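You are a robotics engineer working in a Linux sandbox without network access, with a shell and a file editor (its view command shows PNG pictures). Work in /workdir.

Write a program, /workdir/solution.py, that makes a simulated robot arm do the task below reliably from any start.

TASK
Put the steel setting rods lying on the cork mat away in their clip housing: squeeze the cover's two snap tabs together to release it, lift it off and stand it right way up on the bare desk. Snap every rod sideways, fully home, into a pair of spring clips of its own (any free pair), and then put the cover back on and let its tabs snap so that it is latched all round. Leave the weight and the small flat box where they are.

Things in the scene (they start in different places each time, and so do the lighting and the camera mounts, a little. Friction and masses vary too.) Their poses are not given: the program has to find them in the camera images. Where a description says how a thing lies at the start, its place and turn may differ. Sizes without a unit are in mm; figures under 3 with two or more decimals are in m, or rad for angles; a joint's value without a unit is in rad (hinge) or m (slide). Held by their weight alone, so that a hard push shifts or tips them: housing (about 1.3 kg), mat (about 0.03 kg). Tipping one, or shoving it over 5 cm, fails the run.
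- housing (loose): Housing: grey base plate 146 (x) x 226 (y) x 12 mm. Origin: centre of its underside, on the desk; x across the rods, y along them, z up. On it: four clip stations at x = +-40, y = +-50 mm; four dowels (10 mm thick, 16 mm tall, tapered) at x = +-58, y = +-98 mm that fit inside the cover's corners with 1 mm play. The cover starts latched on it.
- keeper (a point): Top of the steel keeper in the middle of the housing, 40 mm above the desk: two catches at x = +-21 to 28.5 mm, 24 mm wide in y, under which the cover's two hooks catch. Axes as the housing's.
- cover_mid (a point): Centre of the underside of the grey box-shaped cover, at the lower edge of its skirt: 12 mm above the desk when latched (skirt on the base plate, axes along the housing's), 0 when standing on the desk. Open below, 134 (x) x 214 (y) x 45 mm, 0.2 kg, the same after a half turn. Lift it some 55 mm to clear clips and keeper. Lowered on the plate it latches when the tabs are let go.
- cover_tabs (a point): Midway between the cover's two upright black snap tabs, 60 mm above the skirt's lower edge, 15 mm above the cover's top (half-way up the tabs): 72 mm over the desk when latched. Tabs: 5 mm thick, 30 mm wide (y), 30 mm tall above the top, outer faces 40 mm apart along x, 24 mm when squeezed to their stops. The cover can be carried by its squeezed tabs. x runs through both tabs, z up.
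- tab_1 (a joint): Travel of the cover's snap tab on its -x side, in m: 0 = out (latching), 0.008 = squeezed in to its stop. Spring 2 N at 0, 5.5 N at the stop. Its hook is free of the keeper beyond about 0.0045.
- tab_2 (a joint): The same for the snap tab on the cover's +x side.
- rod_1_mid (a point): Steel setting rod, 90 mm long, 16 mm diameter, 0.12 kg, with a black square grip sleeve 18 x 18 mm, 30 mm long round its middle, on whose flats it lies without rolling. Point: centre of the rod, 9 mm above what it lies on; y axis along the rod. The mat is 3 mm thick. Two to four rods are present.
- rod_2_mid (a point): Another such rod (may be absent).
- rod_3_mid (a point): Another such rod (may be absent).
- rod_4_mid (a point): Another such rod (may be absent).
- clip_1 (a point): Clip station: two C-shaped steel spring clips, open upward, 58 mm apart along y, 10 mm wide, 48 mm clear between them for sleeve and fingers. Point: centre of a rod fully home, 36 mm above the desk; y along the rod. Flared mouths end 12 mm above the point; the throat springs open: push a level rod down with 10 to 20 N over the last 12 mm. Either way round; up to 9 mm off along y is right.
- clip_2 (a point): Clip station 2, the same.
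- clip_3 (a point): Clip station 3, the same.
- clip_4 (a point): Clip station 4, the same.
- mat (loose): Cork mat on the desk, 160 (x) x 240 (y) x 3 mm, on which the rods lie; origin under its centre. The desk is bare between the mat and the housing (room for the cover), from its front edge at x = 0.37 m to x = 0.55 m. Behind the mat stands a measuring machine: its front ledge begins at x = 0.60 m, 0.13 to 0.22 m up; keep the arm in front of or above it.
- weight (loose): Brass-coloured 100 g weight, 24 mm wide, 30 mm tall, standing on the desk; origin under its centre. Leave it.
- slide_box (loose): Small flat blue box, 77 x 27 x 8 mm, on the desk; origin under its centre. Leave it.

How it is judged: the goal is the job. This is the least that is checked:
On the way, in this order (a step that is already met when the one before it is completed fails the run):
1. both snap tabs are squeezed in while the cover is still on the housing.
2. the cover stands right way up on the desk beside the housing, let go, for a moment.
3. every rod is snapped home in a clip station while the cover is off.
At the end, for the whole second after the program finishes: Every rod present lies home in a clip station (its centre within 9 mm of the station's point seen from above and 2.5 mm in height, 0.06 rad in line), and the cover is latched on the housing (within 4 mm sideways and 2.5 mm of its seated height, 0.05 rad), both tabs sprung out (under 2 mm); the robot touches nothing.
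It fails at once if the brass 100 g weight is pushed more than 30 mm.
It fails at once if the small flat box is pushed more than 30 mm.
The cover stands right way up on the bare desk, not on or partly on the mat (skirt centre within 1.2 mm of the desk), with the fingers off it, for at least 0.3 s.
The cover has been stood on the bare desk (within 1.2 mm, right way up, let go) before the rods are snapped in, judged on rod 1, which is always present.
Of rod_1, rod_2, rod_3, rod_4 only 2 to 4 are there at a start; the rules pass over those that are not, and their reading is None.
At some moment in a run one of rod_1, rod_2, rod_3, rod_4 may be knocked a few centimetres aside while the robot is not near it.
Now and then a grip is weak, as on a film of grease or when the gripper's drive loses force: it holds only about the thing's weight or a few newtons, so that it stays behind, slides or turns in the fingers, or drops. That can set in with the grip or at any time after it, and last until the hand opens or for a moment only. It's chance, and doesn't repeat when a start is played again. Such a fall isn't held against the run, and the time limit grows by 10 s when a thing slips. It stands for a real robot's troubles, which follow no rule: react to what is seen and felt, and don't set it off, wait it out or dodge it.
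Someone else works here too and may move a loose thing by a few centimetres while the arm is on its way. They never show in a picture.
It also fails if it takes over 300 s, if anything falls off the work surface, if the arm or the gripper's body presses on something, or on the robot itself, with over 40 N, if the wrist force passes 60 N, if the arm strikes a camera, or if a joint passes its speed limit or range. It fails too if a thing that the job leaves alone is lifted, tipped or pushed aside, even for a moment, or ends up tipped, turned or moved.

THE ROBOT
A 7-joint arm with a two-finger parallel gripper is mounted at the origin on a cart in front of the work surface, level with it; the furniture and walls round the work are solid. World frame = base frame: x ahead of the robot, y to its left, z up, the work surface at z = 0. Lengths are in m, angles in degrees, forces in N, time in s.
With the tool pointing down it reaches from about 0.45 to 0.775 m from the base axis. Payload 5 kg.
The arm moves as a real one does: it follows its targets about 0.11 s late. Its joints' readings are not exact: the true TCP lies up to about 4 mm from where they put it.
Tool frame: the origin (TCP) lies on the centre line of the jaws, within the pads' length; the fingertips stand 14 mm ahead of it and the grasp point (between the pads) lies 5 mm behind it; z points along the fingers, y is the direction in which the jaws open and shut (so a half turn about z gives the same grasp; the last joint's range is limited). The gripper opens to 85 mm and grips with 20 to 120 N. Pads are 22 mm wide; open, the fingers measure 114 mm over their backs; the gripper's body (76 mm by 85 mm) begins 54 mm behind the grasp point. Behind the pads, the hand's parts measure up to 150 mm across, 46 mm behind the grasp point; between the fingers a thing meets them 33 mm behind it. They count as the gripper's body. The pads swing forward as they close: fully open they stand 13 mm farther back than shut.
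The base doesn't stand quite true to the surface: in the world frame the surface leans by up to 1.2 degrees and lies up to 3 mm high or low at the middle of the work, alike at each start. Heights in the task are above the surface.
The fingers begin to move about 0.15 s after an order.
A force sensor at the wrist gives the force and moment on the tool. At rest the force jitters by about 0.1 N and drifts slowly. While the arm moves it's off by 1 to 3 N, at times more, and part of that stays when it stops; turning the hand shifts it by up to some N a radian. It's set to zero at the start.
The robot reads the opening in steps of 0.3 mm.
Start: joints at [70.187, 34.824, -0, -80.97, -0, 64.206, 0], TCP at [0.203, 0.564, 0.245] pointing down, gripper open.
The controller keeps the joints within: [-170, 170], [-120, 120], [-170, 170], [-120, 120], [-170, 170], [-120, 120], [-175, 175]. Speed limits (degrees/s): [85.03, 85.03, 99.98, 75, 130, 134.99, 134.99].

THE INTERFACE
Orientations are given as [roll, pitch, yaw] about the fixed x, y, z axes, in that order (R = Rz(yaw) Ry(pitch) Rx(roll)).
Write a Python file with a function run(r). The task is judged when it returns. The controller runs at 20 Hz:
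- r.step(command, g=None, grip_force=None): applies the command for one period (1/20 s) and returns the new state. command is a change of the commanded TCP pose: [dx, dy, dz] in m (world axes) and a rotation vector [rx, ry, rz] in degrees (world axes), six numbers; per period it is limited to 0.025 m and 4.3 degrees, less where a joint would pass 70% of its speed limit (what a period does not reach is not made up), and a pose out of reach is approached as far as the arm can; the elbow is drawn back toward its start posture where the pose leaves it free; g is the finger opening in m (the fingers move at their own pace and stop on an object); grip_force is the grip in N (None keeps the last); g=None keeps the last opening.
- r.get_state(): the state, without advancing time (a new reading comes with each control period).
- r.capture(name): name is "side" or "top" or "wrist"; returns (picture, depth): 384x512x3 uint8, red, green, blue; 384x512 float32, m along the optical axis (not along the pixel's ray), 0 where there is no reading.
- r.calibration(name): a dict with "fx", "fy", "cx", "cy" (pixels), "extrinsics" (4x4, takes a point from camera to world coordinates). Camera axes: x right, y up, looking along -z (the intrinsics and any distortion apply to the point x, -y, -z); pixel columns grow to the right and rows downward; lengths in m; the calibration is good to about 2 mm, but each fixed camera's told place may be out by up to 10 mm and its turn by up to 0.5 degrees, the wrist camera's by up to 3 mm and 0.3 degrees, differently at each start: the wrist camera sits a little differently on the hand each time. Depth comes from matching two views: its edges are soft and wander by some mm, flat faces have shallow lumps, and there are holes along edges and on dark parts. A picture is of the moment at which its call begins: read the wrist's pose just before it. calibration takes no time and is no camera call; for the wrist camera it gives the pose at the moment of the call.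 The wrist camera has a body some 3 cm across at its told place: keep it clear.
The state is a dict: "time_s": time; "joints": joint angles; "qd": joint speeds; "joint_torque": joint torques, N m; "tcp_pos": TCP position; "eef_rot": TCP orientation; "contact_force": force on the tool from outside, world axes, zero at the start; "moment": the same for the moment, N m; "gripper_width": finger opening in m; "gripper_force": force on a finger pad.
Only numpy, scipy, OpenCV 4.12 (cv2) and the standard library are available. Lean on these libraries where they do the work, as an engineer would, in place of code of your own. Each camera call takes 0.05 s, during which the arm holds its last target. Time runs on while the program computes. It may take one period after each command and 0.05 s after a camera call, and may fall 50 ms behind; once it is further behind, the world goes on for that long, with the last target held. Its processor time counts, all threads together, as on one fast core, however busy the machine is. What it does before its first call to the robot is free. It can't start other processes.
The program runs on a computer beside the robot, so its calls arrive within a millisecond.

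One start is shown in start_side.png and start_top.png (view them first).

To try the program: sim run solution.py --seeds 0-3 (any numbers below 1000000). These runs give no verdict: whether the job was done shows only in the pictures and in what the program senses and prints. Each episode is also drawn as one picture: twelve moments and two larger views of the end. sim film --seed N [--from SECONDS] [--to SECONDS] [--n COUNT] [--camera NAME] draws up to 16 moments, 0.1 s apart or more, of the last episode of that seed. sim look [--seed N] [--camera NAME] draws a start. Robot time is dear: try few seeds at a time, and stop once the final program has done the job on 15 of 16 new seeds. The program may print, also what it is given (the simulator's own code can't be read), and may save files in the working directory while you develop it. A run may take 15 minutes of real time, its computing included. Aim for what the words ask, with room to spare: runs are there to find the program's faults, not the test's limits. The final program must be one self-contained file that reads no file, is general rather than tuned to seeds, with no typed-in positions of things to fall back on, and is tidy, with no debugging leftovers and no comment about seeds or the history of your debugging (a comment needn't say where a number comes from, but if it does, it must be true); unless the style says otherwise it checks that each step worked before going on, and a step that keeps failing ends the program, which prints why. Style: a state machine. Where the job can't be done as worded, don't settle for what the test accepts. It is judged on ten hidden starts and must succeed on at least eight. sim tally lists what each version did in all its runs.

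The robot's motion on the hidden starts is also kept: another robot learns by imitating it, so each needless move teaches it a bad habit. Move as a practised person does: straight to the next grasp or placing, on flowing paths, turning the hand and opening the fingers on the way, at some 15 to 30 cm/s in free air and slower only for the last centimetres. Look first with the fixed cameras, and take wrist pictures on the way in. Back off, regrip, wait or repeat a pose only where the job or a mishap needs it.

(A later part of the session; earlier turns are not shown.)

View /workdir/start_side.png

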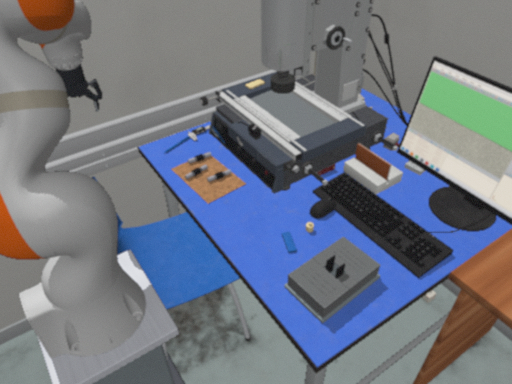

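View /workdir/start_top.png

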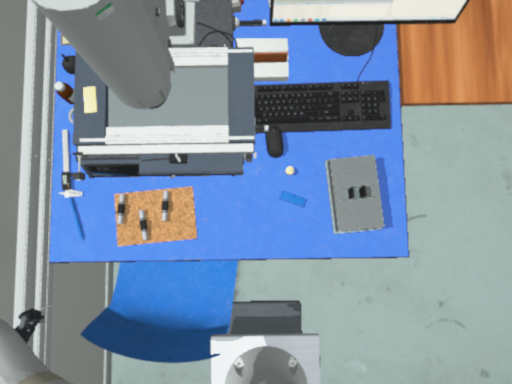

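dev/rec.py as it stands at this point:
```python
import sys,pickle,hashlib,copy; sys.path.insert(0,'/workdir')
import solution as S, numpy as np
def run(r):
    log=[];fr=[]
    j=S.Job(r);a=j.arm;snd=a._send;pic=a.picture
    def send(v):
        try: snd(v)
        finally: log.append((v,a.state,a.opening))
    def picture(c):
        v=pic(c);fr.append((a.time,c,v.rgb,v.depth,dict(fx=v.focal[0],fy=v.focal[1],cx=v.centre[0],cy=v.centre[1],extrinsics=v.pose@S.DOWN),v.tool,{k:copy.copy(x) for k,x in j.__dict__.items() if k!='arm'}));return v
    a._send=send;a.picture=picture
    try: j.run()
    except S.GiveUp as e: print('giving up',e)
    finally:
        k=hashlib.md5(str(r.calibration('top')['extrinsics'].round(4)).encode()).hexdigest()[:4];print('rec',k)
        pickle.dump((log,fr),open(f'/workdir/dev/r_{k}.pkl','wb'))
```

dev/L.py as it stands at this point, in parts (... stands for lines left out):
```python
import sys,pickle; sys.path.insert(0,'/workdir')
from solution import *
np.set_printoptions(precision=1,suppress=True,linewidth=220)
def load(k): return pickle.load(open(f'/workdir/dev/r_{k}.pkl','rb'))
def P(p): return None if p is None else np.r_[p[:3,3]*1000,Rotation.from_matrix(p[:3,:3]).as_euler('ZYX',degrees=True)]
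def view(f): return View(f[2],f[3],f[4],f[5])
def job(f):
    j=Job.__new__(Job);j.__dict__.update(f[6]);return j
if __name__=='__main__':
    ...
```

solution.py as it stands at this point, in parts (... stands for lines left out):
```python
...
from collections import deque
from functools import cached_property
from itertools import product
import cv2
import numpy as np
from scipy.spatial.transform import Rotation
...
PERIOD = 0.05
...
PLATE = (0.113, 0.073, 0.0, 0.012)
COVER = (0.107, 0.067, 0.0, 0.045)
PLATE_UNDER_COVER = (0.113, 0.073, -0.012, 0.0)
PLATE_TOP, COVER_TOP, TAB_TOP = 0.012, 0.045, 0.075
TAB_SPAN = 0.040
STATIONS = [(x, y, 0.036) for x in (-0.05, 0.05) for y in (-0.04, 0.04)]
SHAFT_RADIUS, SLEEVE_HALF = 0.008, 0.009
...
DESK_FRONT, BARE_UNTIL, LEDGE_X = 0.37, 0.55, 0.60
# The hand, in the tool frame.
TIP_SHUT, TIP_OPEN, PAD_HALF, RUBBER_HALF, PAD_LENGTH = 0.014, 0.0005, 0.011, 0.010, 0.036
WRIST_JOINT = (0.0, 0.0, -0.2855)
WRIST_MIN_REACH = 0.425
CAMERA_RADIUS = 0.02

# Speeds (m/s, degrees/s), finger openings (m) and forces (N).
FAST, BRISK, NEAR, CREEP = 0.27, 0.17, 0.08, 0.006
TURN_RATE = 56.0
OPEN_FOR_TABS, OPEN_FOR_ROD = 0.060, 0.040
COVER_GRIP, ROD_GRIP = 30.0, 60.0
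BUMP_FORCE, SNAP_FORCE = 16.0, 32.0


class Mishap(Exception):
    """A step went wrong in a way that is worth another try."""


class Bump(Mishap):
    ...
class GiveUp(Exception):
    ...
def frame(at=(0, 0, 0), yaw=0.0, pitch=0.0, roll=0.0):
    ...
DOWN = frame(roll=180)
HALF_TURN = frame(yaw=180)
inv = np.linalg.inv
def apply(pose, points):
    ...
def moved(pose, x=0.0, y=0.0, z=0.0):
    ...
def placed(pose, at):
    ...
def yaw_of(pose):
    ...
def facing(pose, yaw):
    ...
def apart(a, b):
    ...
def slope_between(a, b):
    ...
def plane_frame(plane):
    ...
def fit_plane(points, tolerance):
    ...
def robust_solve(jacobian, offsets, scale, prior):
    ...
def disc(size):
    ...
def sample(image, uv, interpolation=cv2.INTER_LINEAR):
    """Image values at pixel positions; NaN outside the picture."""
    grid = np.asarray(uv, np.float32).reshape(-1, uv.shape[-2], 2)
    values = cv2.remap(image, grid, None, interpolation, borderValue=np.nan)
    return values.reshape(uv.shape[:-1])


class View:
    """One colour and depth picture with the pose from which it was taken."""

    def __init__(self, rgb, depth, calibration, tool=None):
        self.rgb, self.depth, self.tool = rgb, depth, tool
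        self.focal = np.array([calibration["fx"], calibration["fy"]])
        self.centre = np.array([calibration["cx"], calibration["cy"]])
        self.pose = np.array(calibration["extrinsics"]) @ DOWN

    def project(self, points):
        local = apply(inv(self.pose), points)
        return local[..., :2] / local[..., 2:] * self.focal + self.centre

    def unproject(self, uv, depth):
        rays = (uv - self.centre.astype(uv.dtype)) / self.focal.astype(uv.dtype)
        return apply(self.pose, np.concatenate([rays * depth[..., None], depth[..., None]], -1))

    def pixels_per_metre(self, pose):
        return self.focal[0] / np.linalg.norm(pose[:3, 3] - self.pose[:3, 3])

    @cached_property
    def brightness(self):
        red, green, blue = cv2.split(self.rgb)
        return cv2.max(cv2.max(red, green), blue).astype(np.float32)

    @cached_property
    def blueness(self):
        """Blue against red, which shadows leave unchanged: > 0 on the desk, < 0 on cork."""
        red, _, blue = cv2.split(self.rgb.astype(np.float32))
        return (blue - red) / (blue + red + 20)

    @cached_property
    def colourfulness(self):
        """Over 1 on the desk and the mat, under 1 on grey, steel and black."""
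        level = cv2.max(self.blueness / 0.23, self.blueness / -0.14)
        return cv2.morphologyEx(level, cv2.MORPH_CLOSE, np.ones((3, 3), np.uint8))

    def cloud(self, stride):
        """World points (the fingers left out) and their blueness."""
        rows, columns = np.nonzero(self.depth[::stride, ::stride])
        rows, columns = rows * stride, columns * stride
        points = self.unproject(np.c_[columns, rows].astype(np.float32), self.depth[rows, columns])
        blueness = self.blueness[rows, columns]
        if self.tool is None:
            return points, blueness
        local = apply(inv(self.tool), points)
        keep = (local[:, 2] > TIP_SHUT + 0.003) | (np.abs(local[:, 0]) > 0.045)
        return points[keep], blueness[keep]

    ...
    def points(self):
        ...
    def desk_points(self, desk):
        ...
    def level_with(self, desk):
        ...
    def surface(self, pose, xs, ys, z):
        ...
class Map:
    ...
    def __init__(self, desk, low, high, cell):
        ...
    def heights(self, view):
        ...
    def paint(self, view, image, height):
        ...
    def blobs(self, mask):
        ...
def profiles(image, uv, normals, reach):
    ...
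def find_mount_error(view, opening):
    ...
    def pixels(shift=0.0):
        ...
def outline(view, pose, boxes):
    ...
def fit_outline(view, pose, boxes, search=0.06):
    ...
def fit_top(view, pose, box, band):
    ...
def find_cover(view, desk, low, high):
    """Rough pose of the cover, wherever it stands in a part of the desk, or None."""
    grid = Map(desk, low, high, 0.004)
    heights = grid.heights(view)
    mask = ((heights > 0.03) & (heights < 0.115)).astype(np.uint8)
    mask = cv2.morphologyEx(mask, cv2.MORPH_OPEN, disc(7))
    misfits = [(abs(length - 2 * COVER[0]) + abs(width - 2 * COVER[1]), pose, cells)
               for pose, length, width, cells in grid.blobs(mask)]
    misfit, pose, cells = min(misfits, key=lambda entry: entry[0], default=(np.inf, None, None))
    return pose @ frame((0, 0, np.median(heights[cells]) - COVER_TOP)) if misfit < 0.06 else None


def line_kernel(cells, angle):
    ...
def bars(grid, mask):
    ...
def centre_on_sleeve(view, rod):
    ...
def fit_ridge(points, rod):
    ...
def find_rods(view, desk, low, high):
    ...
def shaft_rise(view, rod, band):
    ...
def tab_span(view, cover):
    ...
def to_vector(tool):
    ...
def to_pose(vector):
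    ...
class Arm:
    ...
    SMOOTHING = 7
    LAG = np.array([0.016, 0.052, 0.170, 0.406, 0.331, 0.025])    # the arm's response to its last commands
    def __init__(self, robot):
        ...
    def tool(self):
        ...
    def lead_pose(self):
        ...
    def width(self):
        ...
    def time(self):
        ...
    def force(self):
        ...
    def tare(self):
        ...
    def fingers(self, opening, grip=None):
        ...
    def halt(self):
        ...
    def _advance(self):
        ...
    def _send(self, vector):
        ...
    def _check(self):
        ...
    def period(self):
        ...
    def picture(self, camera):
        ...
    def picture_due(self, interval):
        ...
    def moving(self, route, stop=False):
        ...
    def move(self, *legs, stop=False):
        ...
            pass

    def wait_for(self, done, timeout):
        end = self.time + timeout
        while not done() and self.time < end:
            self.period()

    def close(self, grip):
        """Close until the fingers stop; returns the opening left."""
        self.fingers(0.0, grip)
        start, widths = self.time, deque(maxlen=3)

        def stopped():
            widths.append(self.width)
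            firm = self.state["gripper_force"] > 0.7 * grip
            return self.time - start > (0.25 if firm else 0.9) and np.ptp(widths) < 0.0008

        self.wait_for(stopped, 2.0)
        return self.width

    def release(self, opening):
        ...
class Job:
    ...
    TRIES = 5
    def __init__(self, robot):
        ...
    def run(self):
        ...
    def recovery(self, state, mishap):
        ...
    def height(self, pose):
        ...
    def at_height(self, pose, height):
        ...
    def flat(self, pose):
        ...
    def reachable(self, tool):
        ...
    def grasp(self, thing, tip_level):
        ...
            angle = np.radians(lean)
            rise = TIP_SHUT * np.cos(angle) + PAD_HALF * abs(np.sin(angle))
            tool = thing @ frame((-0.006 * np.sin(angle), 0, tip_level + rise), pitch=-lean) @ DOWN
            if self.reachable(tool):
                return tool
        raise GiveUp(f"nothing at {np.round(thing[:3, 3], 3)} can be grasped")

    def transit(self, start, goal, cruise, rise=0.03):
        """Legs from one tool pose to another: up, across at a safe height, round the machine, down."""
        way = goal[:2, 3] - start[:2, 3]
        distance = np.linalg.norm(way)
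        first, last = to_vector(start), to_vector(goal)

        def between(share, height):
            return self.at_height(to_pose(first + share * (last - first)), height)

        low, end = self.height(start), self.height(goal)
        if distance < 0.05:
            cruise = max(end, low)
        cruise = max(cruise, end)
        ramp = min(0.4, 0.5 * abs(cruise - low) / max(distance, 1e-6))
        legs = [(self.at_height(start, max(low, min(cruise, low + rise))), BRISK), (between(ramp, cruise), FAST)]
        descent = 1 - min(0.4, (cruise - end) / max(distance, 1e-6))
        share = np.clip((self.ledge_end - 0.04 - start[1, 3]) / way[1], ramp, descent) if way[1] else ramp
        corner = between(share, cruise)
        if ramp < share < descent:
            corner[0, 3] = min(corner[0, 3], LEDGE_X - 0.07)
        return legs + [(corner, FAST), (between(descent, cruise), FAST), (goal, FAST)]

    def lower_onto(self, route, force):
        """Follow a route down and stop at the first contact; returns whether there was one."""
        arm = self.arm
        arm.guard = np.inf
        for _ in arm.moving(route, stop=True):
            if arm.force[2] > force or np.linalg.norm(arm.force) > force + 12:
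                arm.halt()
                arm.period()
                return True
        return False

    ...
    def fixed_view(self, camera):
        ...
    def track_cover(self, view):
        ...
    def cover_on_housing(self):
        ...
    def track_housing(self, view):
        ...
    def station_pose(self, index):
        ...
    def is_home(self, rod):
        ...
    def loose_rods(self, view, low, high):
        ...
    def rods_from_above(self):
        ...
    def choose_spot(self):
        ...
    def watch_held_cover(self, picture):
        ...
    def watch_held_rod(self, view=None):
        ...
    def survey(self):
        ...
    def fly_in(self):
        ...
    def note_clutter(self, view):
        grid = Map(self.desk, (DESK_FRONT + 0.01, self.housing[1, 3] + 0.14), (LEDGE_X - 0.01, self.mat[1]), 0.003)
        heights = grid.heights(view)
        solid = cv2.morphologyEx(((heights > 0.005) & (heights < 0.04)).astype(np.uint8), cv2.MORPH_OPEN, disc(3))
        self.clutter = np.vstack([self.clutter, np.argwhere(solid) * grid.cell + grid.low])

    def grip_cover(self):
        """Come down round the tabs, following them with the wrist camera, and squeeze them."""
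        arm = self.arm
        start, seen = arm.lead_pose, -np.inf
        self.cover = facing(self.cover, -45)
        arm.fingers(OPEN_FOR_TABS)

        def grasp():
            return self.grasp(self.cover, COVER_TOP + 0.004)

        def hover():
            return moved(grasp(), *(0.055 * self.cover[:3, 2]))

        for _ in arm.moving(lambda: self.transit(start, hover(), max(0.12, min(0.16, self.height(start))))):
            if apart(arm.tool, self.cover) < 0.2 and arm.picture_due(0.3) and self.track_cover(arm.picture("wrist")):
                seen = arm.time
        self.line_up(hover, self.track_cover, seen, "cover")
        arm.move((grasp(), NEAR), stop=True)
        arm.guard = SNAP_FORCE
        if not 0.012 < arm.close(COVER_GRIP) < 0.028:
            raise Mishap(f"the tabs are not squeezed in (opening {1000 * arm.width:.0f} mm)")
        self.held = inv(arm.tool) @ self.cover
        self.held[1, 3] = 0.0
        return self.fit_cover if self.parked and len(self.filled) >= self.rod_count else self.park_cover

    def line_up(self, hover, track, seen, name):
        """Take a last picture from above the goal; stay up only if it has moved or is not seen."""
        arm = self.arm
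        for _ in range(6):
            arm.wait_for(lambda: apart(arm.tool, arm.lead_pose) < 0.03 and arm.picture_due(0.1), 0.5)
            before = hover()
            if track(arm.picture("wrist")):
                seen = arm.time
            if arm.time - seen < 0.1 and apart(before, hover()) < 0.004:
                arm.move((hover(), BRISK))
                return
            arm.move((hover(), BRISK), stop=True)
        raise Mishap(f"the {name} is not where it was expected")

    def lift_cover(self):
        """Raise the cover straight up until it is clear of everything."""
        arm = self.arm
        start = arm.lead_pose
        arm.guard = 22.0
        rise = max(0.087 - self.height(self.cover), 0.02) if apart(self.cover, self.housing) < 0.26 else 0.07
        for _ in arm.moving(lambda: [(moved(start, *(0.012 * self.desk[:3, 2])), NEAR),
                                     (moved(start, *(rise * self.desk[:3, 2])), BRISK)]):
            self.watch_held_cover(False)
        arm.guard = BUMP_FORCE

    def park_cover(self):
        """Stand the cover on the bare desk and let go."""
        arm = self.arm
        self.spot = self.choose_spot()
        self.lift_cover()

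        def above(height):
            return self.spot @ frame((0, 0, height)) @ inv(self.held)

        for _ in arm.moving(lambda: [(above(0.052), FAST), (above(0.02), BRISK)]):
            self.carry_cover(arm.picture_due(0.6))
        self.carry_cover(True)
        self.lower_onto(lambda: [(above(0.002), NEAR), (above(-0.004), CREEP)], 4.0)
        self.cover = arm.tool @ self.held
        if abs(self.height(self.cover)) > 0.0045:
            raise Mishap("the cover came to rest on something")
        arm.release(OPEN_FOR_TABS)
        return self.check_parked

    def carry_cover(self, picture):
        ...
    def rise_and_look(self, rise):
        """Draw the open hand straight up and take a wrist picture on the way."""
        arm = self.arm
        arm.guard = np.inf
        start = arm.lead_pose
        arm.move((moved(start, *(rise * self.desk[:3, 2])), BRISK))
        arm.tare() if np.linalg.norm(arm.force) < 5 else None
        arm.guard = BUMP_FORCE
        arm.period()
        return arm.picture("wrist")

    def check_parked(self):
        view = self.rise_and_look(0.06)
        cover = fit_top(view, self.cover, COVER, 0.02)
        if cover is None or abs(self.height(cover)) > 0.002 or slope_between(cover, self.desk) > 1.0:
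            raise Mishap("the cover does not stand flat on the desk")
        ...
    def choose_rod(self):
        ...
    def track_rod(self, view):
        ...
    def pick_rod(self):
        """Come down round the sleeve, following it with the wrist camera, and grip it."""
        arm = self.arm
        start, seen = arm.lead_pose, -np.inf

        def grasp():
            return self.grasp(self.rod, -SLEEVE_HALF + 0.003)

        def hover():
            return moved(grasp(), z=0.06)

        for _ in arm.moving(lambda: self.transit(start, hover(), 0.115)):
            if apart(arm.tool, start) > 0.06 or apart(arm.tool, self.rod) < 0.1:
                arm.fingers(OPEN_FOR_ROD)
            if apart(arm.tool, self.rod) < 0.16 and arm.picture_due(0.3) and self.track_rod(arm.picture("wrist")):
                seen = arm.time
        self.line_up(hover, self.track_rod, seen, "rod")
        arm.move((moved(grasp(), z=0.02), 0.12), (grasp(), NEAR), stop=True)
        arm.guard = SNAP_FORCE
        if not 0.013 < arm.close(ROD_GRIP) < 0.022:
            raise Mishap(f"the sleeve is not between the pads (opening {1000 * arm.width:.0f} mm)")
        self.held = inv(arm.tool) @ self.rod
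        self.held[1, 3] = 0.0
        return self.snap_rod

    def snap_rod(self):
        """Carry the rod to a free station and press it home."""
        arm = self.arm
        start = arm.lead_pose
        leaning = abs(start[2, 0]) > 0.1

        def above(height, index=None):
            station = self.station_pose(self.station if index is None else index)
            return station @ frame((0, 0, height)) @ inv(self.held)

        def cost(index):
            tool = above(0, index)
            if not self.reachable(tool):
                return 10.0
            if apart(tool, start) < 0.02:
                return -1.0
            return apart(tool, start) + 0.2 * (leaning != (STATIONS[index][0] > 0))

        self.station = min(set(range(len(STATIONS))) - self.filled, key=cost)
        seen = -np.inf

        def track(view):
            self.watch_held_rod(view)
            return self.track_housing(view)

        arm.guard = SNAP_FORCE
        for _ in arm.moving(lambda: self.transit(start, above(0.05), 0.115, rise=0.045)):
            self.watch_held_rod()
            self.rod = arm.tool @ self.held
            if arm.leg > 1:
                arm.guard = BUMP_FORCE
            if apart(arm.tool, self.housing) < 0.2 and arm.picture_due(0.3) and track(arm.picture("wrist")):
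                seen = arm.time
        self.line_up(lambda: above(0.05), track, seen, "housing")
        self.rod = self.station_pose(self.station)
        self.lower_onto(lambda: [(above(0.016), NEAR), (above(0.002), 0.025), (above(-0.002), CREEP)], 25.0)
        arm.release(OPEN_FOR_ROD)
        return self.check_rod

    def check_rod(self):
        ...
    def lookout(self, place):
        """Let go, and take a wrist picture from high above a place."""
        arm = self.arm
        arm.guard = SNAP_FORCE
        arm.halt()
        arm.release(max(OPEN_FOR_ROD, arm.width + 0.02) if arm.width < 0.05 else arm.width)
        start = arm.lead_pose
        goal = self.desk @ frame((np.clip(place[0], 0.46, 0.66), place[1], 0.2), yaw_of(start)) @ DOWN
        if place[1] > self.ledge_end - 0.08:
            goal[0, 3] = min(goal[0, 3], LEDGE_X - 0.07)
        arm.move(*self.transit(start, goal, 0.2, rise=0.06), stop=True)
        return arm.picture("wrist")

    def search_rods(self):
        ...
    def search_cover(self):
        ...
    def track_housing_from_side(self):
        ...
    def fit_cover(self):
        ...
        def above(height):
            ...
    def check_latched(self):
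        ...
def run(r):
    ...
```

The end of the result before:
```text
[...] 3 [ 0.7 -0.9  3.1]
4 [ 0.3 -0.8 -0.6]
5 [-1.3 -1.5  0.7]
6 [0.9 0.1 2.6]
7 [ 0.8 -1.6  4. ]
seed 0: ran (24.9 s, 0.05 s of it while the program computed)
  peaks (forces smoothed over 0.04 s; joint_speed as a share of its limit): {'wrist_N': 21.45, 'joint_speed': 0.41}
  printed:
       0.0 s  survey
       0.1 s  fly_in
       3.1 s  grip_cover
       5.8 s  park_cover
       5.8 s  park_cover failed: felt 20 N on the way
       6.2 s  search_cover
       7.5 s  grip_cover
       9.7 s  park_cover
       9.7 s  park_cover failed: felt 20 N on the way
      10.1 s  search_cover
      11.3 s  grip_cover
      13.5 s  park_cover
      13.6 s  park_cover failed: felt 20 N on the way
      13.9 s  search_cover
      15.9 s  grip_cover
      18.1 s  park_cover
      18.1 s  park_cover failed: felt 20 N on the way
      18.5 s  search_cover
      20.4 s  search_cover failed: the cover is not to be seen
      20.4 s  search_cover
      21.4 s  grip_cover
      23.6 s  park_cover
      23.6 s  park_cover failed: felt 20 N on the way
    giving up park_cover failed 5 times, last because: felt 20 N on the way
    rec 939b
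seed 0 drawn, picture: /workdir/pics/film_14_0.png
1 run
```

```bash
cd /workdir; python3 dev/L.py log 939b 4.0 6.3; python3 dev/L.py pic 939b 2 21
```

View /workdir/dev/a.png

```text
4.00 [ 549.1 -259.1  157.6] [-16.8  -0.   -0.4] [ 1.4 -0.9  0.9] [-0.1 -0.8 -0.2] 60.0 0
4.05 [ 550.5 -271.1  154.1] [-16.8  -0.   -0.4] [ 2.5 -4.6  0.7] [-1.8 -0.8 -0.3] 60.0 0
4.10 [ 551.4 -281.6  150.1] [-16.8  -0.   -0.4] [ 2.5 -5.2  0.1] [-2.  -0.8 -0.3] 60.0 0
4.15 [ 552.2 -290.   145.9] [-16.9  -0.   -0.4] [ 2.4 -4.9  0.2] [-1.6 -0.8 -0.4] 60.0 0
4.25 [ 553.  -300.9  138.1] [-16.9  -0.   -0.4] [ 2.  -4.5 -0.4] [-1.5 -0.6 -0.3] 60.0 0
4.30 [ 553.3 -303.4  135.7] [-16.8  -0.   -0.4] [ 2.5 -3.8 -0.2] [-1.4 -0.9 -0.3] 60.0 0
4.35 [ 553.3 -305.1  133.7] [-16.8  -0.   -0.4] [ 2.1 -4.  -1. ] [-1.4 -0.7 -0.3] 60.0 0
4.40 [ 553.2 -305.9  132.3] [-16.7  -0.   -0.4] [ 1.7 -3.1  0.1] [-1.2 -0.7 -0.3] 60.0 0
4.45 [ 553.1 -306.1  130.9] [-16.6   0.   -0.4] [ 2.3 -2.7  0. ] [-1.  -0.7 -0.3] 60.0 0
4.50 [ 553.  -306.1  129.1] [-16.5   0.   -0.4] [ 2.2 -2.8  0.3] [-1.  -0.7 -0.3] 60.0 0
4.55 [ 552.9 -306.1  126.8] [-16.4   0.   -0.4] [ 2.5 -2.3  0.2] [-0.9 -0.7 -0.3] 60.0 0
4.60 [ 552.8 -306.1  124. ] [-16.4   0.   -0.4] [ 2.3 -2.6  0.5] [-0.9 -0.7 -0.3] 60.0 0
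4.65 [ 552.7 -306.1  120.6] [-16.4   0.   -0.4] [ 2.3 -2.8  0.1] [-0.9 -0.6 -0.3] 60.0 0
4.70 [ 552.7 -306.1  116.8] [-16.4   0.   -0.4] [ 1.8 -3.4  0.3] [-0.9 -0.7 -0.3] 60.0 0
4.75 [ 552.5 -306.1  112.9] [-16.4   0.   -0.4] [ 1.8 -3.4  0.5] [-0.9 -0.7 -0.3] 60.0 0
4.80 [ 552.6 -306.1  108.9] [-16.4   0.   -0.4] [ 1.8 -3.1 -0.4] [-0.9 -0.7 -0.3] 60.0 0
4.85 [ 552.5 -306.2  104.9] [-16.4   0.   -0.4] [ 2.2 -3.3 -0.2] [-0.9 -0.7 -0.4] 60.0 0
4.90 [ 552.5 -306.2  100.9] [-16.4   0.   -0.4] [ 2.4 -3.2  0.3] [-0.9 -0.7 -0.3] 60.0 0
4.95 [ 552.5 -306.2   96.8] [-16.4   0.   -0.4] [ 2.3 -2.7 -0. ] [-0.9 -0.7 -0.4] 60.0 0
5.00 [ 552.5 -306.2   92.9] [-16.4   0.   -0.4] [ 2.5 -3.2 -0.2] [-1.  -0.6 -0.3] 60.0 0
5.05 [ 552.5 -306.2   89.2] [-16.4   0.   -0.4] [ 2.  -3.1 -0.6] [-0.9 -0.7 -0.3] 60.0 0
5.10 [ 552.5 -306.3   86. ] [-16.4   0.   -0.4] [ 1.5 -2.8 -1. ] [-0.9 -0.6 -0.3] 60.0 0
5.15 [ 552.4 -306.3   83.4] [-16.4   0.   -0.4] [ 1.2 -3.1 -1.1] [-1.  -0.7 -0.3] 60.0 0
5.20 [ 552.4 -306.3   81.2] [-16.4   0.   -0.4] [ 2.  -3.4 -0.8] [-0.9 -0.7 -0.3] 60.0 0
5.25 [ 552.4 -306.3   79.7] [-16.4   0.   -0.4] [ 2.  -3.5 -0.3] [-0.9 -0.7 -0.3] 60.0 0
5.30 [ 552.4 -306.3   78.7] [-16.4   0.   -0.4] [ 2.2 -3.  -0.6] [-0.9 -0.7 -0.3] 60.0 0
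5.35 [ 552.4 -306.3   78.3] [-16.4   0.   -0.4] [ 2.1 -2.7 -0.1] [-1.  -0.7 -0.3] 60.0 0
5.40 [ 552.4 -306.3   78.1] [-16.4   0.   -0.4] [ 2.  -2.7 -0.2] [-0.9 -0.7 -0.3] 60.0 0
5.45 [ 552.5 -306.3   78.1] [-16.4   0.   -0.4] [ 2.1 -2.8 -0.1] [-0.9 -0.7 -0.3] 54.2 0
5.50 [ 552.5 -306.3   78.1] [-16.4   0.   -0.4] [ 2.  -2.8 -0.2] [-0.9 -0.8 -0.3] 46.8 0
5.55 [ 552.5 -306.4   78.1] [-16.4   0.   -0.4] [ 1.8 -3.5  3.2] [-1.5 -0.3 -0.5] 39.3 2
5.60 [ 552.5 -306.4   78.2] [-16.4   0.   -0.4] [ 1.2 -2.7  6.9] [-1.2  1.2 -0.6] 31.9 4
5.65 [ 552.6 -306.4   78.3] [-16.4   0.   -0.4] [ 0.7 -2.4 10.3] [-1.   2.3 -0.8] 24.4 5
5.70 [ 552.8 -306.6   78.8] [-16.4   0.   -0.4] [-1.9 -1.3 18.9] [ 1.2  7.4 -1. ] 20.7 29
5.75 [ 552.7 -306.6   78.8] [-16.4   0.   -0.4] [-1.4 -1.8 19.7] [ 0.6  7.2 -1. ] 20.7 29
5.80 [ 552.7 -306.6   78.8] [-16.4   0.   -0.4] [-1.4 -1.7 19.6] [ 0.6  7.2 -0.9] 20.7 29
5.85 [ 552.7 -306.6   78.7] [-16.4   0.   -0.4] [-1.4 -1.8 19.6] [ 0.5  7.2 -1. ] 20.7 29
5.90 [ 552.7 -306.6   78.8] [-16.4  -0.   -0.5] [-1.2 -1.8 17.9] [ 0.5  6.8 -0.9] 20.7 29
5.95 [ 552.7 -306.6   78.9] [-16.4  -0.   -0.5] [ 1.  -1.9  4. ] [ 0.3  2.1 -0.9] 20.4 29
6.00 [ 552.6 -306.7   79.2] [-16.4  -0.   -0.5] [ 2.3 -2.9 -1.7] [-1.3 -0.8 -0.3] 20.4 29
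6.05 [ 552.6 -306.7   79.6] [-16.4  -0.   -0.5] [ 2.  -2.9 -2. ] [-1.  -0.7 -0.3] 20.4 29
6.10 [ 552.5 -306.8   80. ] [-16.4  -0.   -0.5] [ 2.1 -2.6 -1.9] [-1.  -0.7 -0.3] 20.4 29
6.15 [ 552.5 -306.8   80.4] [-16.4  -0.   -0.5] [ 2.  -2.8 -1.9] [-1.  -0.7 -0.4] 20.4 29
6.20 [ 552.5 -306.9   80.8] [-16.4  -0.   -0.5] [ 2.  -2.8 -1.9] [-0.9 -0.7 -0.3] 20.4 29
6.25 [ 552.5 -306.9   81.2] [-16.4  -0.   -0.5] [ 1.9 -2.9 -1.5] [-1.  -0.7 -0.3] 20.4 29
6.30 [ 552.5 -306.9   81.2] [-16.4  -0.   -0.5] [ 2.  -3.1 -1.8] [-1.1 -0.8 -0.3] 20.4 29
2.15 wrist housing[ 556.2 -305.4    0.   -17.     0.     0. ] cover[ 556.2 -305.4   12.   -17.     0.     0. ] rodNone heldNone
3.05 wrist housing[ 556.2 -305.4    0.   -17.     0.     0. ] cover[ 556.2 -305.4   12.   -17.     0.     0. ] rodNone heldNone
3.90 wrist housing[ 554.1 -308.2    2.4  -16.6    0.    -0.4] cover[ 554.1 -308.1   14.4  -16.6    0.    -0.4] rodNone heldNone
7.45 wrist housing[ 552.3 -306.9    3.1  -16.4    0.    -0.4] cover[ 552.3 -306.8   15.1  -16.4    0.    -0.4] rodNone held[  -0.4    0.    63.7   -0.    -0.  -180. ]
8.05 wrist housing[ 551.7 -306.9    2.8  -16.4    0.    -0.4] cover[ 551.7 -306.8   14.8  -16.4    0.    -0.4] rodNone held[  -0.4    0.    63.7   -0.    -0.  -180. ]
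11.70 wrist housing[ 551.7 -307.5    2.9  -16.2    0.    -0.4] cover[ 551.7 -307.4   14.9  -16.2    0.    -0.4] rodNone held[  -0.4    0.    63.6    0.    -0.  -180. ]
15.15 wrist housing[ 551.7 -307.6    3.1  -16.3    0.    -0.4] cover[ 551.7 -307.5   15.1  -16.3    0.    -0.4] rodNone held[  -0.4    0.    63.7    0.    -0.  -180. ]
16.30 wrist housing[ 551.6 -307.4    2.9  -16.3    0.    -0.4] cover[ 551.6 -307.3   14.9  -16.3    0.    -0.4] rodNone held[  -0.4    0.    63.7    0.    -0.  -180. ]
19.75 wrist housing[ 551.6 -307.8    3.1  -16.2    0.    -0.4] cover[ 551.7 -307.7   15.1  -16.2    0.    -0.4] rodNone held[  -0.4    0.    63.6    0.    -0.  -180. ]
20.90 wrist housing[ 551.6 -307.8    3.1  -16.2    0.    -0.4] cover[ 551.7 -307.7   15.1  -16.2    0.    -0.4] rodNone held[  -0.4    0.    63.6    0.    -0.  -180. ]
```

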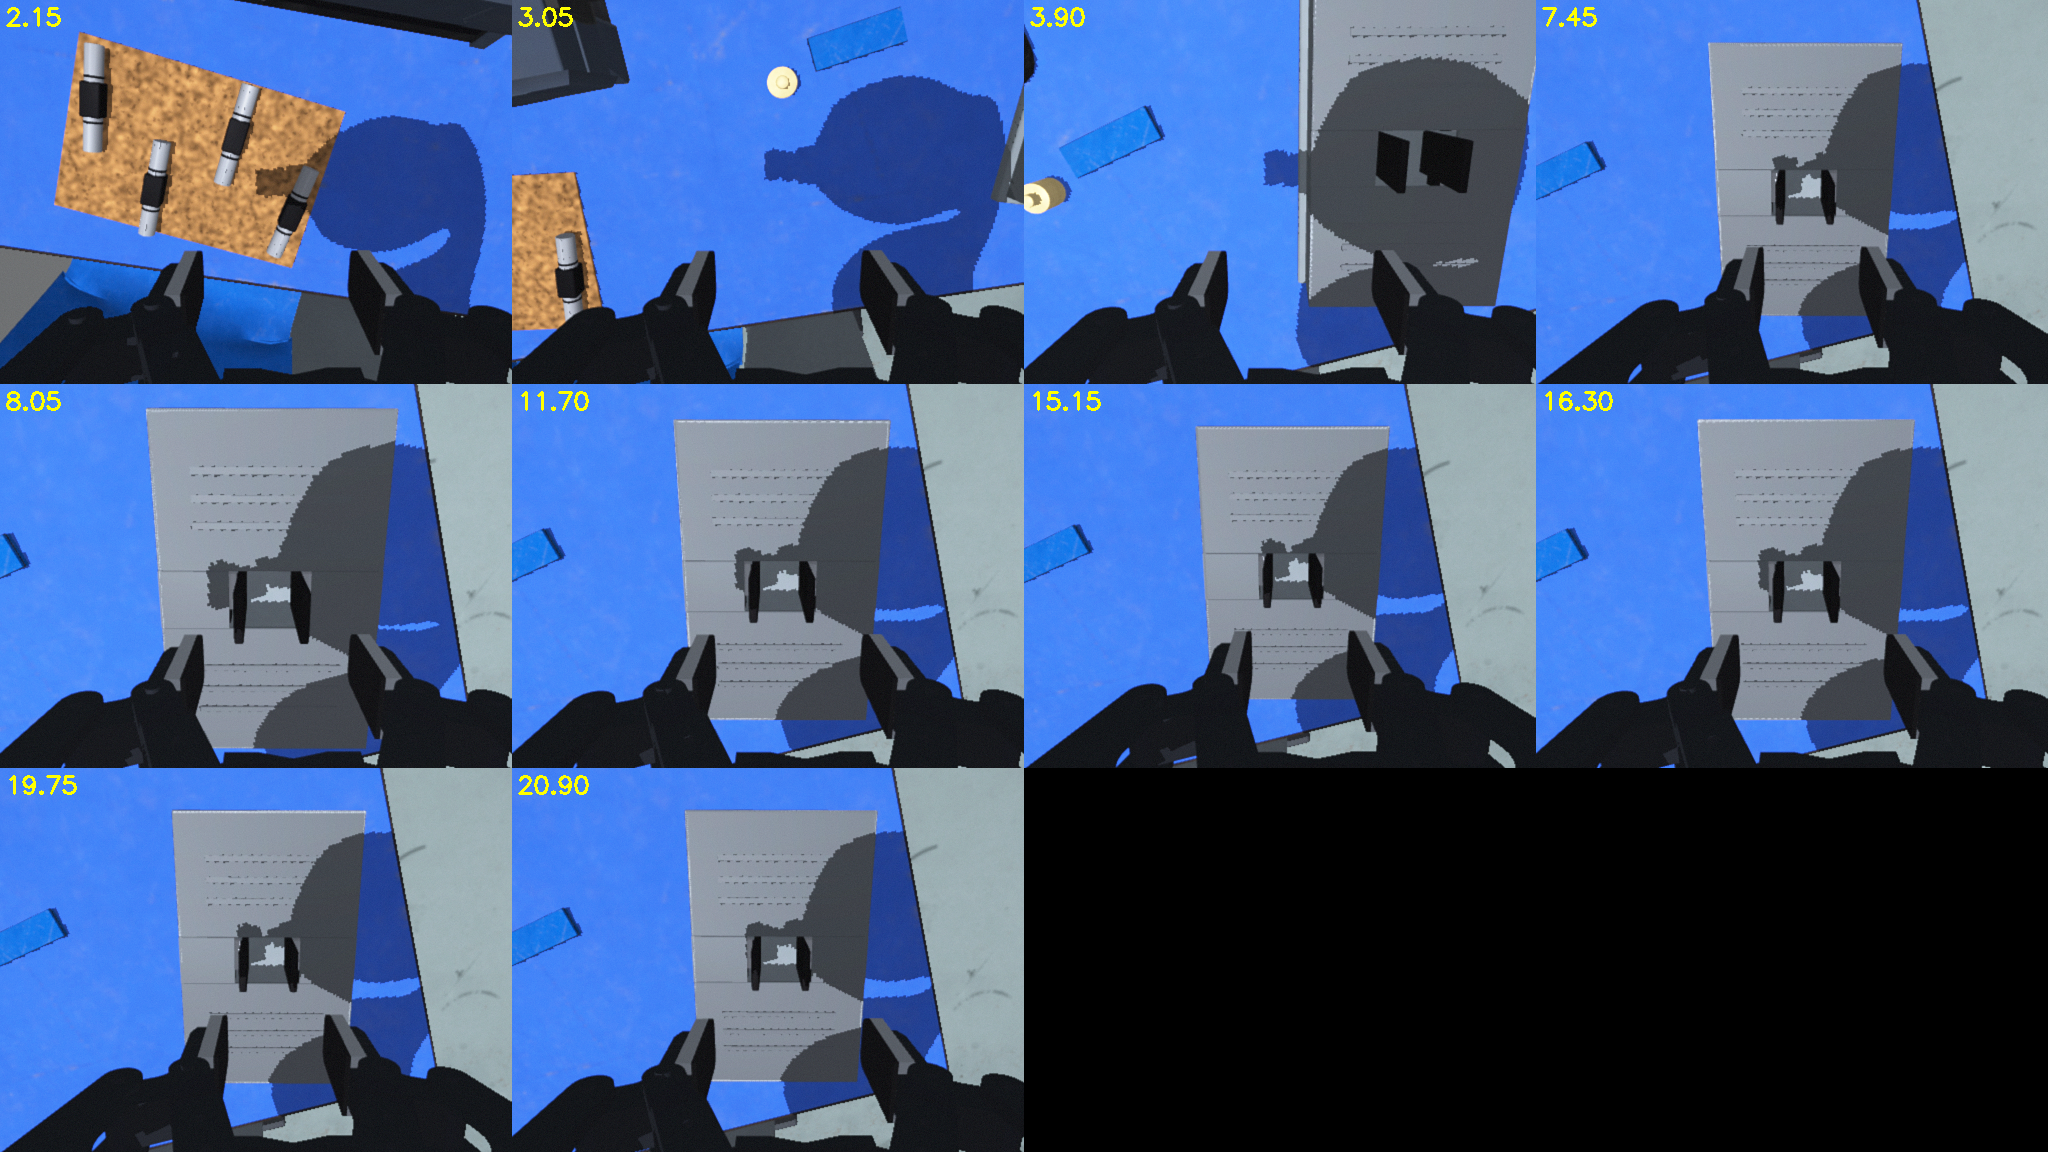

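```bash
cd /workdir; cat > dev/t3.py <<'E'
from L import *
log,fr=load('939b')
for f in fr:
  if f[1]=='wrist' and f[0]>3:
    j=job(f);v=view(f);p=j.cover[:2,3]
    c=find_cover(v,j.desk,p-.25,p+.25)
    g=Map(j.desk,p-.25,p+.25,.004);h=g.heights(v);m=cv2.morphologyEx(((h>.03)&(h<.115)).astype('u1'),cv2.MORPH_OPEN,disc(7))
    print(f[0],P(c),fit_outline(v,j.cover,[COVER,PLATE_UNDER_COVER])[1],j.track_cover(v),[(round(b[1],3),round(b[2],3)) for b in g.blobs(m)])
E
cd dev; python3 t3.py; sed -n 1,30p ../solution.py | cat -A | head -30
```

```text
3.05 None (14, 0) False []
3.5 None (30, 11) True [(0.178, 0.075)]
3.9 [ 543.2 -309.7   16.3  -16.7   -0.    -0.4] (58, 10) True [(0.208, 0.154), (0.084, 0.048)]
4.2 [ 548.8 -307.9   16.4  -17.8   -0.    -0.4] (47, 41) True [(0.236, 0.157)]
7.45 [ 548.2 -307.2   16.2  -15.5    0.    -0.4] (53, 22) True [(0.235, 0.151)]
7.85 None (38, 27) True [(0.13, 0.12), (0.151, 0.122)]
8.05 [ 550.2 -305.5   16.5  -18.4   -0.    -0.4] (44, 40) True [(0.233, 0.157)]
11.3 [ 548.3 -305.8   16.1  -17.1   -0.    -0.4] (51, 35) True [(0.234, 0.151)]
11.7 [ 552.6 -307.8   16.1  -16.7   -0.    -0.4] (47, 25) True [(0.227, 0.153)]
11.9 [ 546.5 -306.5   16.4  -17.1   -0.    -0.4] (46, 40) True [(0.242, 0.157)]
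15.15 None (52, 22) True [(0.104, 0.088), (0.153, 0.148)]
15.9 [ 549.4 -305.8   16.2  -16.6    0.    -0.4] (57, 22) True [(0.234, 0.151)]
16.3 None (49, 42) True [(0.132, 0.116), (0.155, 0.118)]
16.5 [ 552.  -307.7   16.4  -16.7   -0.    -0.4] (46, 40) True [(0.23, 0.156)]
19.75 None (50, 27) True [(0.108, 0.08), (0.151, 0.137)]
20.45 None (58, 22) True [(0.125, 0.106), (0.034, 0.033), (0.029, 0.029), (0.151, 0.12)]
20.9 None (53, 26) True [(0.128, 0.114), (0.029, 0.029), (0.152, 0.122)]
21.35 [ 550.6 -307.    16.2  -17.5   -0.    -0.4] (46, 22) True [(0.233, 0.152)]
21.75 [ 549.  -307.    16.1  -16.9   -0.    -0.4] (49, 26) True [(0.231, 0.152)]
21.95 None (46, 39) True [(0.12, 0.108), (0.155, 0.126)]
"""Put the setting rods away in their clip housing and latch the cover on it.$
$
A state machine (class Job) on top of a smooth path follower (class Arm) and$
model-based vision (class View and the find_/fit_ functions).$
$
Poses are 4x4 matrices. Every object's frame has x along its long side, y across$
it (the way the jaws close on it) and z up. Lengths are in m, angles in degrees.$
"""$
from collections import deque$
from functools import cached_property$
from itertools import product$
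$
import cv2$
import numpy as np$
from scipy.spatial.transform import Rotation$
$
cv2.setNumThreads(1)$
$
PERIOD = 0.05$
$
# The parts. A box is (half length, half width, bottom, top).$
PLATE = (0.113, 0.073, 0.0, 0.012)$
COVER = (0.107, 0.067, 0.0, 0.045)$
PLATE_UNDER_COVER = (0.113, 0.073, -0.012, 0.0)$
PLATE_TOP, COVER_TOP, TAB_TOP = 0.012, 0.045, 0.075$
TAB_SPAN = 0.040$
STATIONS = [(x, y, 0.036) for x in (-0.05, 0.05) for y in (-0.04, 0.04)]$
SHAFT_RADIUS, SLEEVE_HALF = 0.008, 0.009$
$
# The furniture.$
```

```bash
cd /workdir; python3 - <<'E'
import re
s=open('solution.py').read()
def rep(a,b):
    global s
    assert s.count(a)==1,(s.count(a),a)
    s=s.replace(a,b)
def cut(a,b,new):
    global s
    i=s.index(a);j=s.index(b,i);s=s[:i]+new+s[j:]
rep("""    mask = cv2.morphologyEx(mask, cv2.MORPH_OPEN, disc(7))
""","""    mask = cv2.morphologyEx(cv2.morphologyEx(mask, cv2.MORPH_OPEN, disc(7)), cv2.MORPH_CLOSE, disc(15))
""")
rep("abs(length - 2 * COVER[0]) + abs(width - 2 * COVER[1]), pose","abs(length - 2 * COVER[0] - 0.01) + abs(width - 2 * COVER[1] - 0.01), pose")
cut("    def close(self, grip):","        start, widths",'''    def close(self, grip, ease):
        """Close until the fingers stop, easing up by the pads' forward swing; returns the opening left."""
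        self.fingers(0.0, grip)
        self.legs, self.leg = [(self.lead + (0, 0, ease, 0, 0, 0), CREEP)], 0
        self.guard = CONTACT_FORCE
''')
s=s.replace("SNAP_FORCE","CONTACT_FORCE")
rep("    def lower_onto(self",'''    def approach(self, goal, gate, cruise, track, name, meanwhile):
        """Fly to a gate above the goal, steering by wrist pictures.

        The hand passes the gate without stopping if a last picture shows the goal where it was."""
        arm = self.arm
        start = arm.lead_pose

        def above(height):
            return moved(goal(), *(height * self.desk[:3, 2]))

        for _ in arm.moving(lambda: self.transit(start, above(gate + 0.025), cruise) + [(above(gate), DESCENT)]):
            meanwhile()
            if apart(arm.tool, goal()) < 0.17 and arm.leg < len(arm.legs) - 1 and arm.picture_due(0.3):
                track(arm.picture("wrist"))
        for _ in range(4):
            before = goal()
            if track(arm.picture("wrist")) and apart(before, goal()) < 0.004 and abs(yaw_of(inv(before) @ goal())) < 4:
                return
            for _ in arm.moving(lambda: [(above(gate + 0.025), BRISK)], stop=True):
                meanwhile()
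        raise Mishap(f"the {name} is not where it was expected")

    def lower_onto(self''')
rep("FAST, BRISK, NEAR, CREEP = 0.27, 0.17, 0.08, 0.006","FAST, BRISK, DESCENT, NEAR, CREEP = 0.27, 0.19, 0.13, 0.08, 0.006")
rep("def transit(self, start, goal, cruise, rise=0.03):","def transit(self, start, goal, cruise):")
rep("min(cruise, low + rise))","min(cruise, low + 0.045))")
rep("0.2, rise=0.06), stop","0.2), stop")
cut("        start, seen = arm.lead_pose, -np.inf\n        self.cover = facing","            raise Mishap(f\"the tabs are not",'''        self.cover = facing(self.cover, -45)
        arm.fingers(OPEN_FOR_TABS)

        def grasp():
            return self.grasp(self.cover, COVER_TOP + 0.003)

        cruise = np.clip(self.height(arm.lead_pose), 0.12, 0.17)
        self.approach(grasp, 0.038, cruise, self.track_cover, "cover", lambda: None)
        arm.move((grasp(), DESCENT), stop=True)
        if not 0.012 < arm.close(COVER_GRIP, 0.0015) < 0.028:
''')
cut("    def line_up(","    def lift_cover","")
cut("        start, seen = arm.lead_pose, -np.inf\n\n        def grasp():\n            return self.grasp(self.rod","            raise Mishap(f\"the sleeve",'''        start = arm.lead_pose

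        def grasp():
            return self.grasp(self.rod, -SLEEVE_HALF + 0.003)

        def set_fingers():
            if apart(arm.tool, start) > 0.06 or apart(arm.tool, self.rod) < 0.1:
                arm.fingers(OPEN_FOR_ROD)

        self.approach(grasp, 0.03, 0.115, self.track_rod, "rod", set_fingers)
        arm.move((grasp(), DESCENT), stop=True)
        if not 0.013 < arm.close(ROD_GRIP, 0.0005) < 0.022:
''')
cut("        seen = -np.inf\n\n        def track(view)","        self.rod = self.station_pose(self.station)",'''
        def track(view):
            self.watch_held_rod(view)
            return self.track_housing(view)

        def carry():
            self.watch_held_rod()
            self.rod = arm.tool @ self.held
            if arm.leg > 1:
                arm.guard = BUMP_FORCE

        arm.guard = CONTACT_FORCE
        self.approach(lambda: above(0), 0.035, 0.115, track, "housing", carry)
''')
rep("""        self.spot = self.choose_spot()
""","""        arm.guard = CONTACT_FORCE
        self.spot = self.choose_spot()
""")
rep("        arm.guard = 22.0\n","        arm.guard = CONTACT_FORCE\n")
rep("        arm.tare() if np.linalg.norm(arm.force) < 5 else None\n","")
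open('solution.py','w').write(s)
E
sim run dev/rec.py --seeds 0-0
```

```text
seed 0: ran (6.87 s, 0.07 s of it while the program computed)
  peaks (forces smoothed over 0.04 s; joint_speed as a share of its limit): {'wrist_N': 19.57, 'joint_speed': 0.41}
  printed:
       0.0 s  survey
       0.1 s  fly_in
       3.1 s  grip_cover
       5.4 s  park_cover
    giving up there is no room for the cover on the bare desk
    rec 939b
seed 0 drawn, picture: /workdir/pics/film_15_0.png
1 run
```

```bash
cd /workdir/dev; cat > t3.py <<'E'
from L import *
log,fr=load(sys.argv[1])
f=[f for f in fr if f[1]=='top' and f[0]>3][0]
j=job(f);v=view(f);v.level_with(j.desk)
points,b=v.cloud(1);points=apply(inv(j.desk),points)
keep = ((b < 0.15) & (np.abs(points[:, 2]) < 0.04) & (points[:, 0] > DESK_FRONT + 0.04)& (points[:, 0] < BARE_UNTIL - 0.02))
im=np.zeros((400,1000,3),'u1')
for Q,c in((points[keep],(0,255,0)),(j.clutter,(0,0,255))):
    for p in Q: cv2.circle(im,(int((.5-p[1])*1000),int((.7-p[0])*1000)),1,c)
cv2.imwrite('a.png',np.hstack([im[:384],f[2][:,:,::-1]]))
E
python3 t3.py 939b
```

View /workdir/dev/a.png

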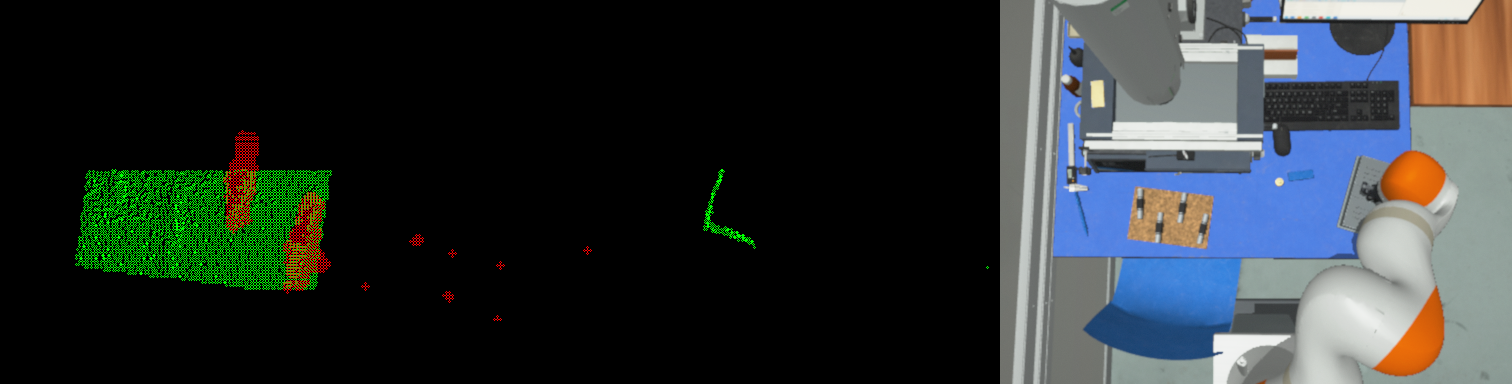

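```bash
cd /workdir; cat > dev/ed.py <<'E'
s=open('/workdir/solution.py').read()
def rep(a,b):
    global s
    assert s.count(a)==1,(s.count(a),a)
    s=s.replace(a,b);open('/workdir/solution.py','w').write(s)
def cut(a,b,new):
    global s
    i=s.index(a);j=s.index(b,i);s=s[:i]+new+s[j:];open('/workdir/solution.py','w').write(s)
E
cd dev; python3 - <<'E'
from ed import *
rep('''    def cloud(self, stride):
        """World points (the fingers left out) and their blueness."""
        rows, columns = np.nonzero(self.depth[::stride, ::stride])
''','''    @cached_property
    def trusted(self):
        """Pixels with a depth that is not smeared from the edge of something nearer."""
        nearest = cv2.erode(np.where(self.depth > 0, self.depth, np.float32(9)), np.ones((5, 5), np.uint8))
        return (self.depth > 0) & (self.depth - nearest < 0.03)

    def cloud(self, stride):
        """World points (the fingers left out) and their blueness."""
        rows, columns = np.nonzero(self.trusted[::stride, ::stride])
''')
rep("cv2.MORPH_OPEN, disc(3))\n        self.clutter","cv2.MORPH_OPEN, disc(5))\n        self.clutter")
E
cd ..; sim run dev/rec.py --seeds 0-0
```

```text
seed 0: stopped at 68.77 s: the program stopped with an error, or used up its computing time (68.77 s, 0.07 s of it while the program computed)
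  peaks (forces smoothed over 0.04 s; joint_speed as a share of its limit): {'wrist_N': 32.98, 'joint_speed': 0.58}; upsets: ['rod_1 knocked at 52.8 s']
  printed:
    Traceback (most recent call last):
      File "/workdir/dev/rec.py", line 16, in run
        pickle.dump((log,fr),open(f'/workdir/dev/r_{k}.pkl','wb'))
        ~~~~~~~~~~~^^^^^^^^^^^^^^^^^^^^^^^^^^^^^^^^^^^^^^^^^^^^^^^
    OSError: [Errno 27] File too large
       0.0 s  survey
       0.1 s  fly_in
       3.1 s  grip_cover
       5.4 s  park_cover
       8.9 s  check_parked
       9.4 s  choose_rod
       9.5 s  pick_rod
      12.4 s  snap_rod
      16.9 s  snap_rod failed: the housing is not where it was expected
      16.9 s  search_rods
      18.1 s  pick_rod
      19.7 s  snap_rod
      22.1 s  snap_rod failed: the housing is not where it was expected
      22.1 s  search_rods
      27.2 s  pick_rod
      29.1 s  snap_rod
      33.8 s  check_rod
      34.3 s  choose_rod
      34.4 s  pick_rod
      38.3 s  snap_rod
      38.6 s  snap_rod failed: the rod slipped from the fingers
      38.6 s  search_rods
      40.1 s  pick_rod
      41.9 s  snap_rod
      46.3 s  snap_rod failed: the housing is not where it was expected
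      46.3 s  search_rods
      51.4 s  pick_rod
      53.4 s  snap_rod
      60.0 s  check_rod
      60.6 s  choose_rod
      60.7 s  grip_cover
      63.6 s  fit_cover
      68.0 s  check_latched
    done: 4 rods home, cover +0.8 mm from seated, tabs 40.0 mm apart
    rec 939b
seed 0 drawn, picture: /workdir/pics/film_16_0.png
1 run
```

View /workdir/pics/film_16_0.png

```bash
cd /workdir; ls -la dev/*.pkl; df -h . | tail -1; python3 - <<'E'
s=open('dev/rec.py').read()
s=s.replace("pickle.dump((log,fr),open(f'/workdir/dev/r_{k}.pkl','wb'))","""import glob,os
        for p in glob.glob(f'/workdir/dev/r_{k}*'): os.remove(p)
        for i in range(0,len(fr),20): pickle.dump((log if i==0 else [],fr[i:i+20]),open(f'/workdir/dev/r_{k}_{i:04d}.pkl','wb'))""")
open('dev/rec.py','w').write(s)
s=open('dev/L.py').read()
s=s.replace("def load(k): return pickle.load(open(f'/workdir/dev/r_{k}.pkl','rb'))","""import glob
def load(k):
    d=[pickle.load(open(p,'rb')) for p in sorted(glob.glob(f'/workdir/dev/r_{k}_*.pkl'))]
    return d[0][0],[f for x in d for f in x[1]]""")
open('dev/L.py','w').write(s)
E
sim run dev/rec.py --seeds 0-0 | tail -4
```

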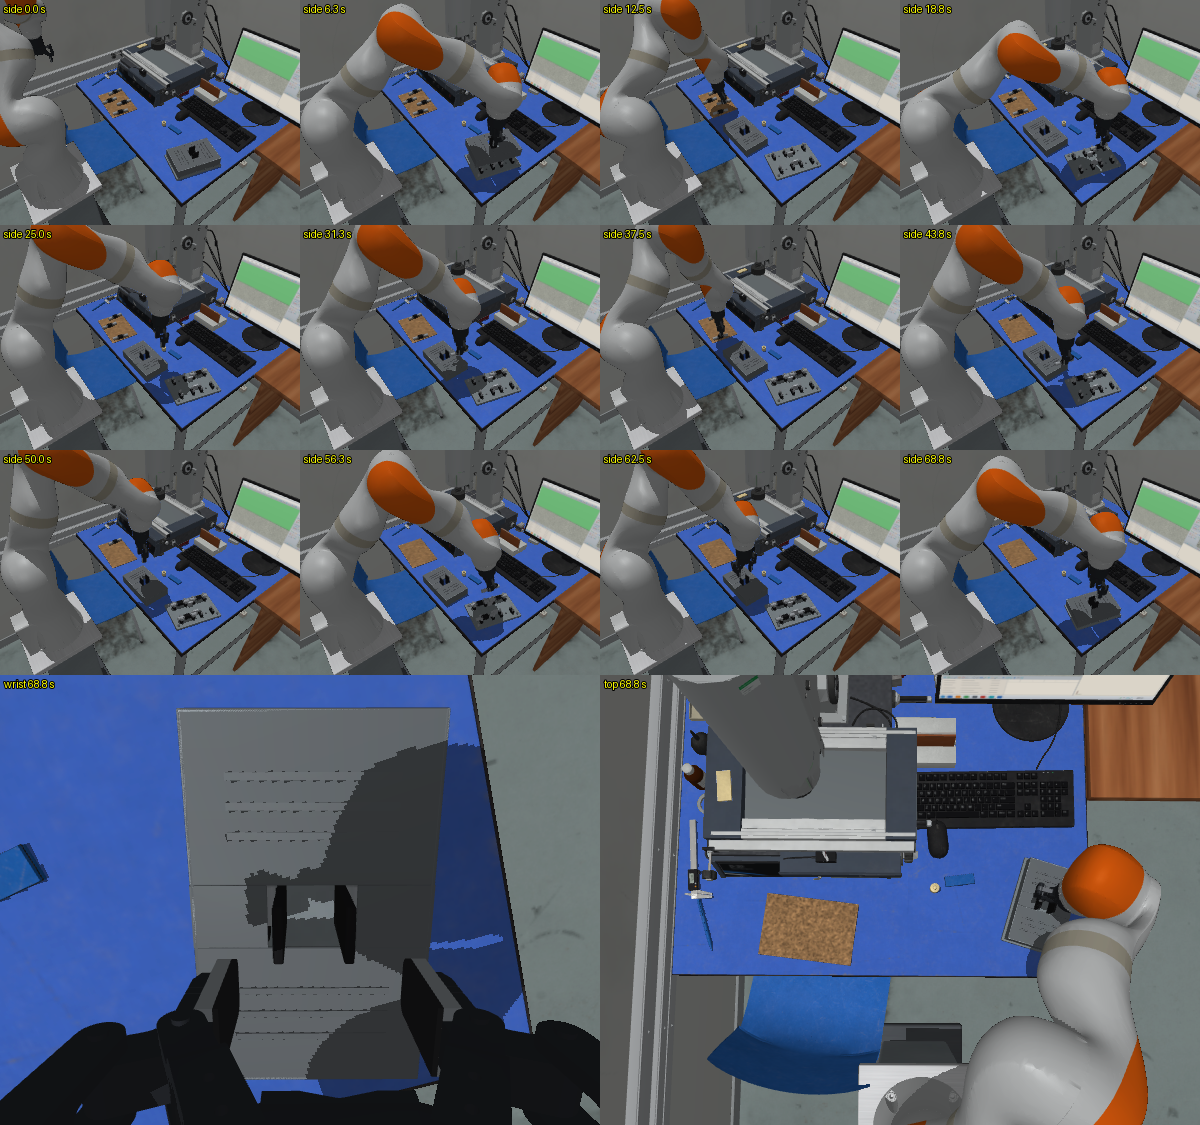

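```text
-rw-r--r-- 1 agent agent 54060234 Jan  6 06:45 dev/e1.pkl
-rw-r--r-- 1 agent agent  4130546 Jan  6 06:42 dev/g0.pkl
-rw-r--r-- 1 agent agent  4130546 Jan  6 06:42 dev/g1.pkl
-rw-r--r-- 1 agent agent  4130546 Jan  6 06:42 dev/g2.pkl
-rw-r--r-- 1 agent agent  4130546 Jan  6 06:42 dev/g3.pkl
-rw-r--r-- 1 agent agent  4130546 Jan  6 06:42 dev/g4.pkl
-rw-r--r-- 1 agent agent  4130546 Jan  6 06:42 dev/g5.pkl
-rw-r--r-- 1 agent agent  4130546 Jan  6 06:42 dev/g6.pkl
-rw-r--r-- 1 agent agent  4130546 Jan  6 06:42 dev/g7.pkl
-rw-r--r-- 1 agent agent 67108864 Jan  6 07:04 dev/r_939b.pkl
/dev/vda        252G  2.0G   80G   3% /
    giving up fit_cover failed 5 times, last because: the cover stopped 14 mm above the plate
    rec 939b
seed 0 drawn, picture: /workdir/pics/film_17_0.png
1 run
```

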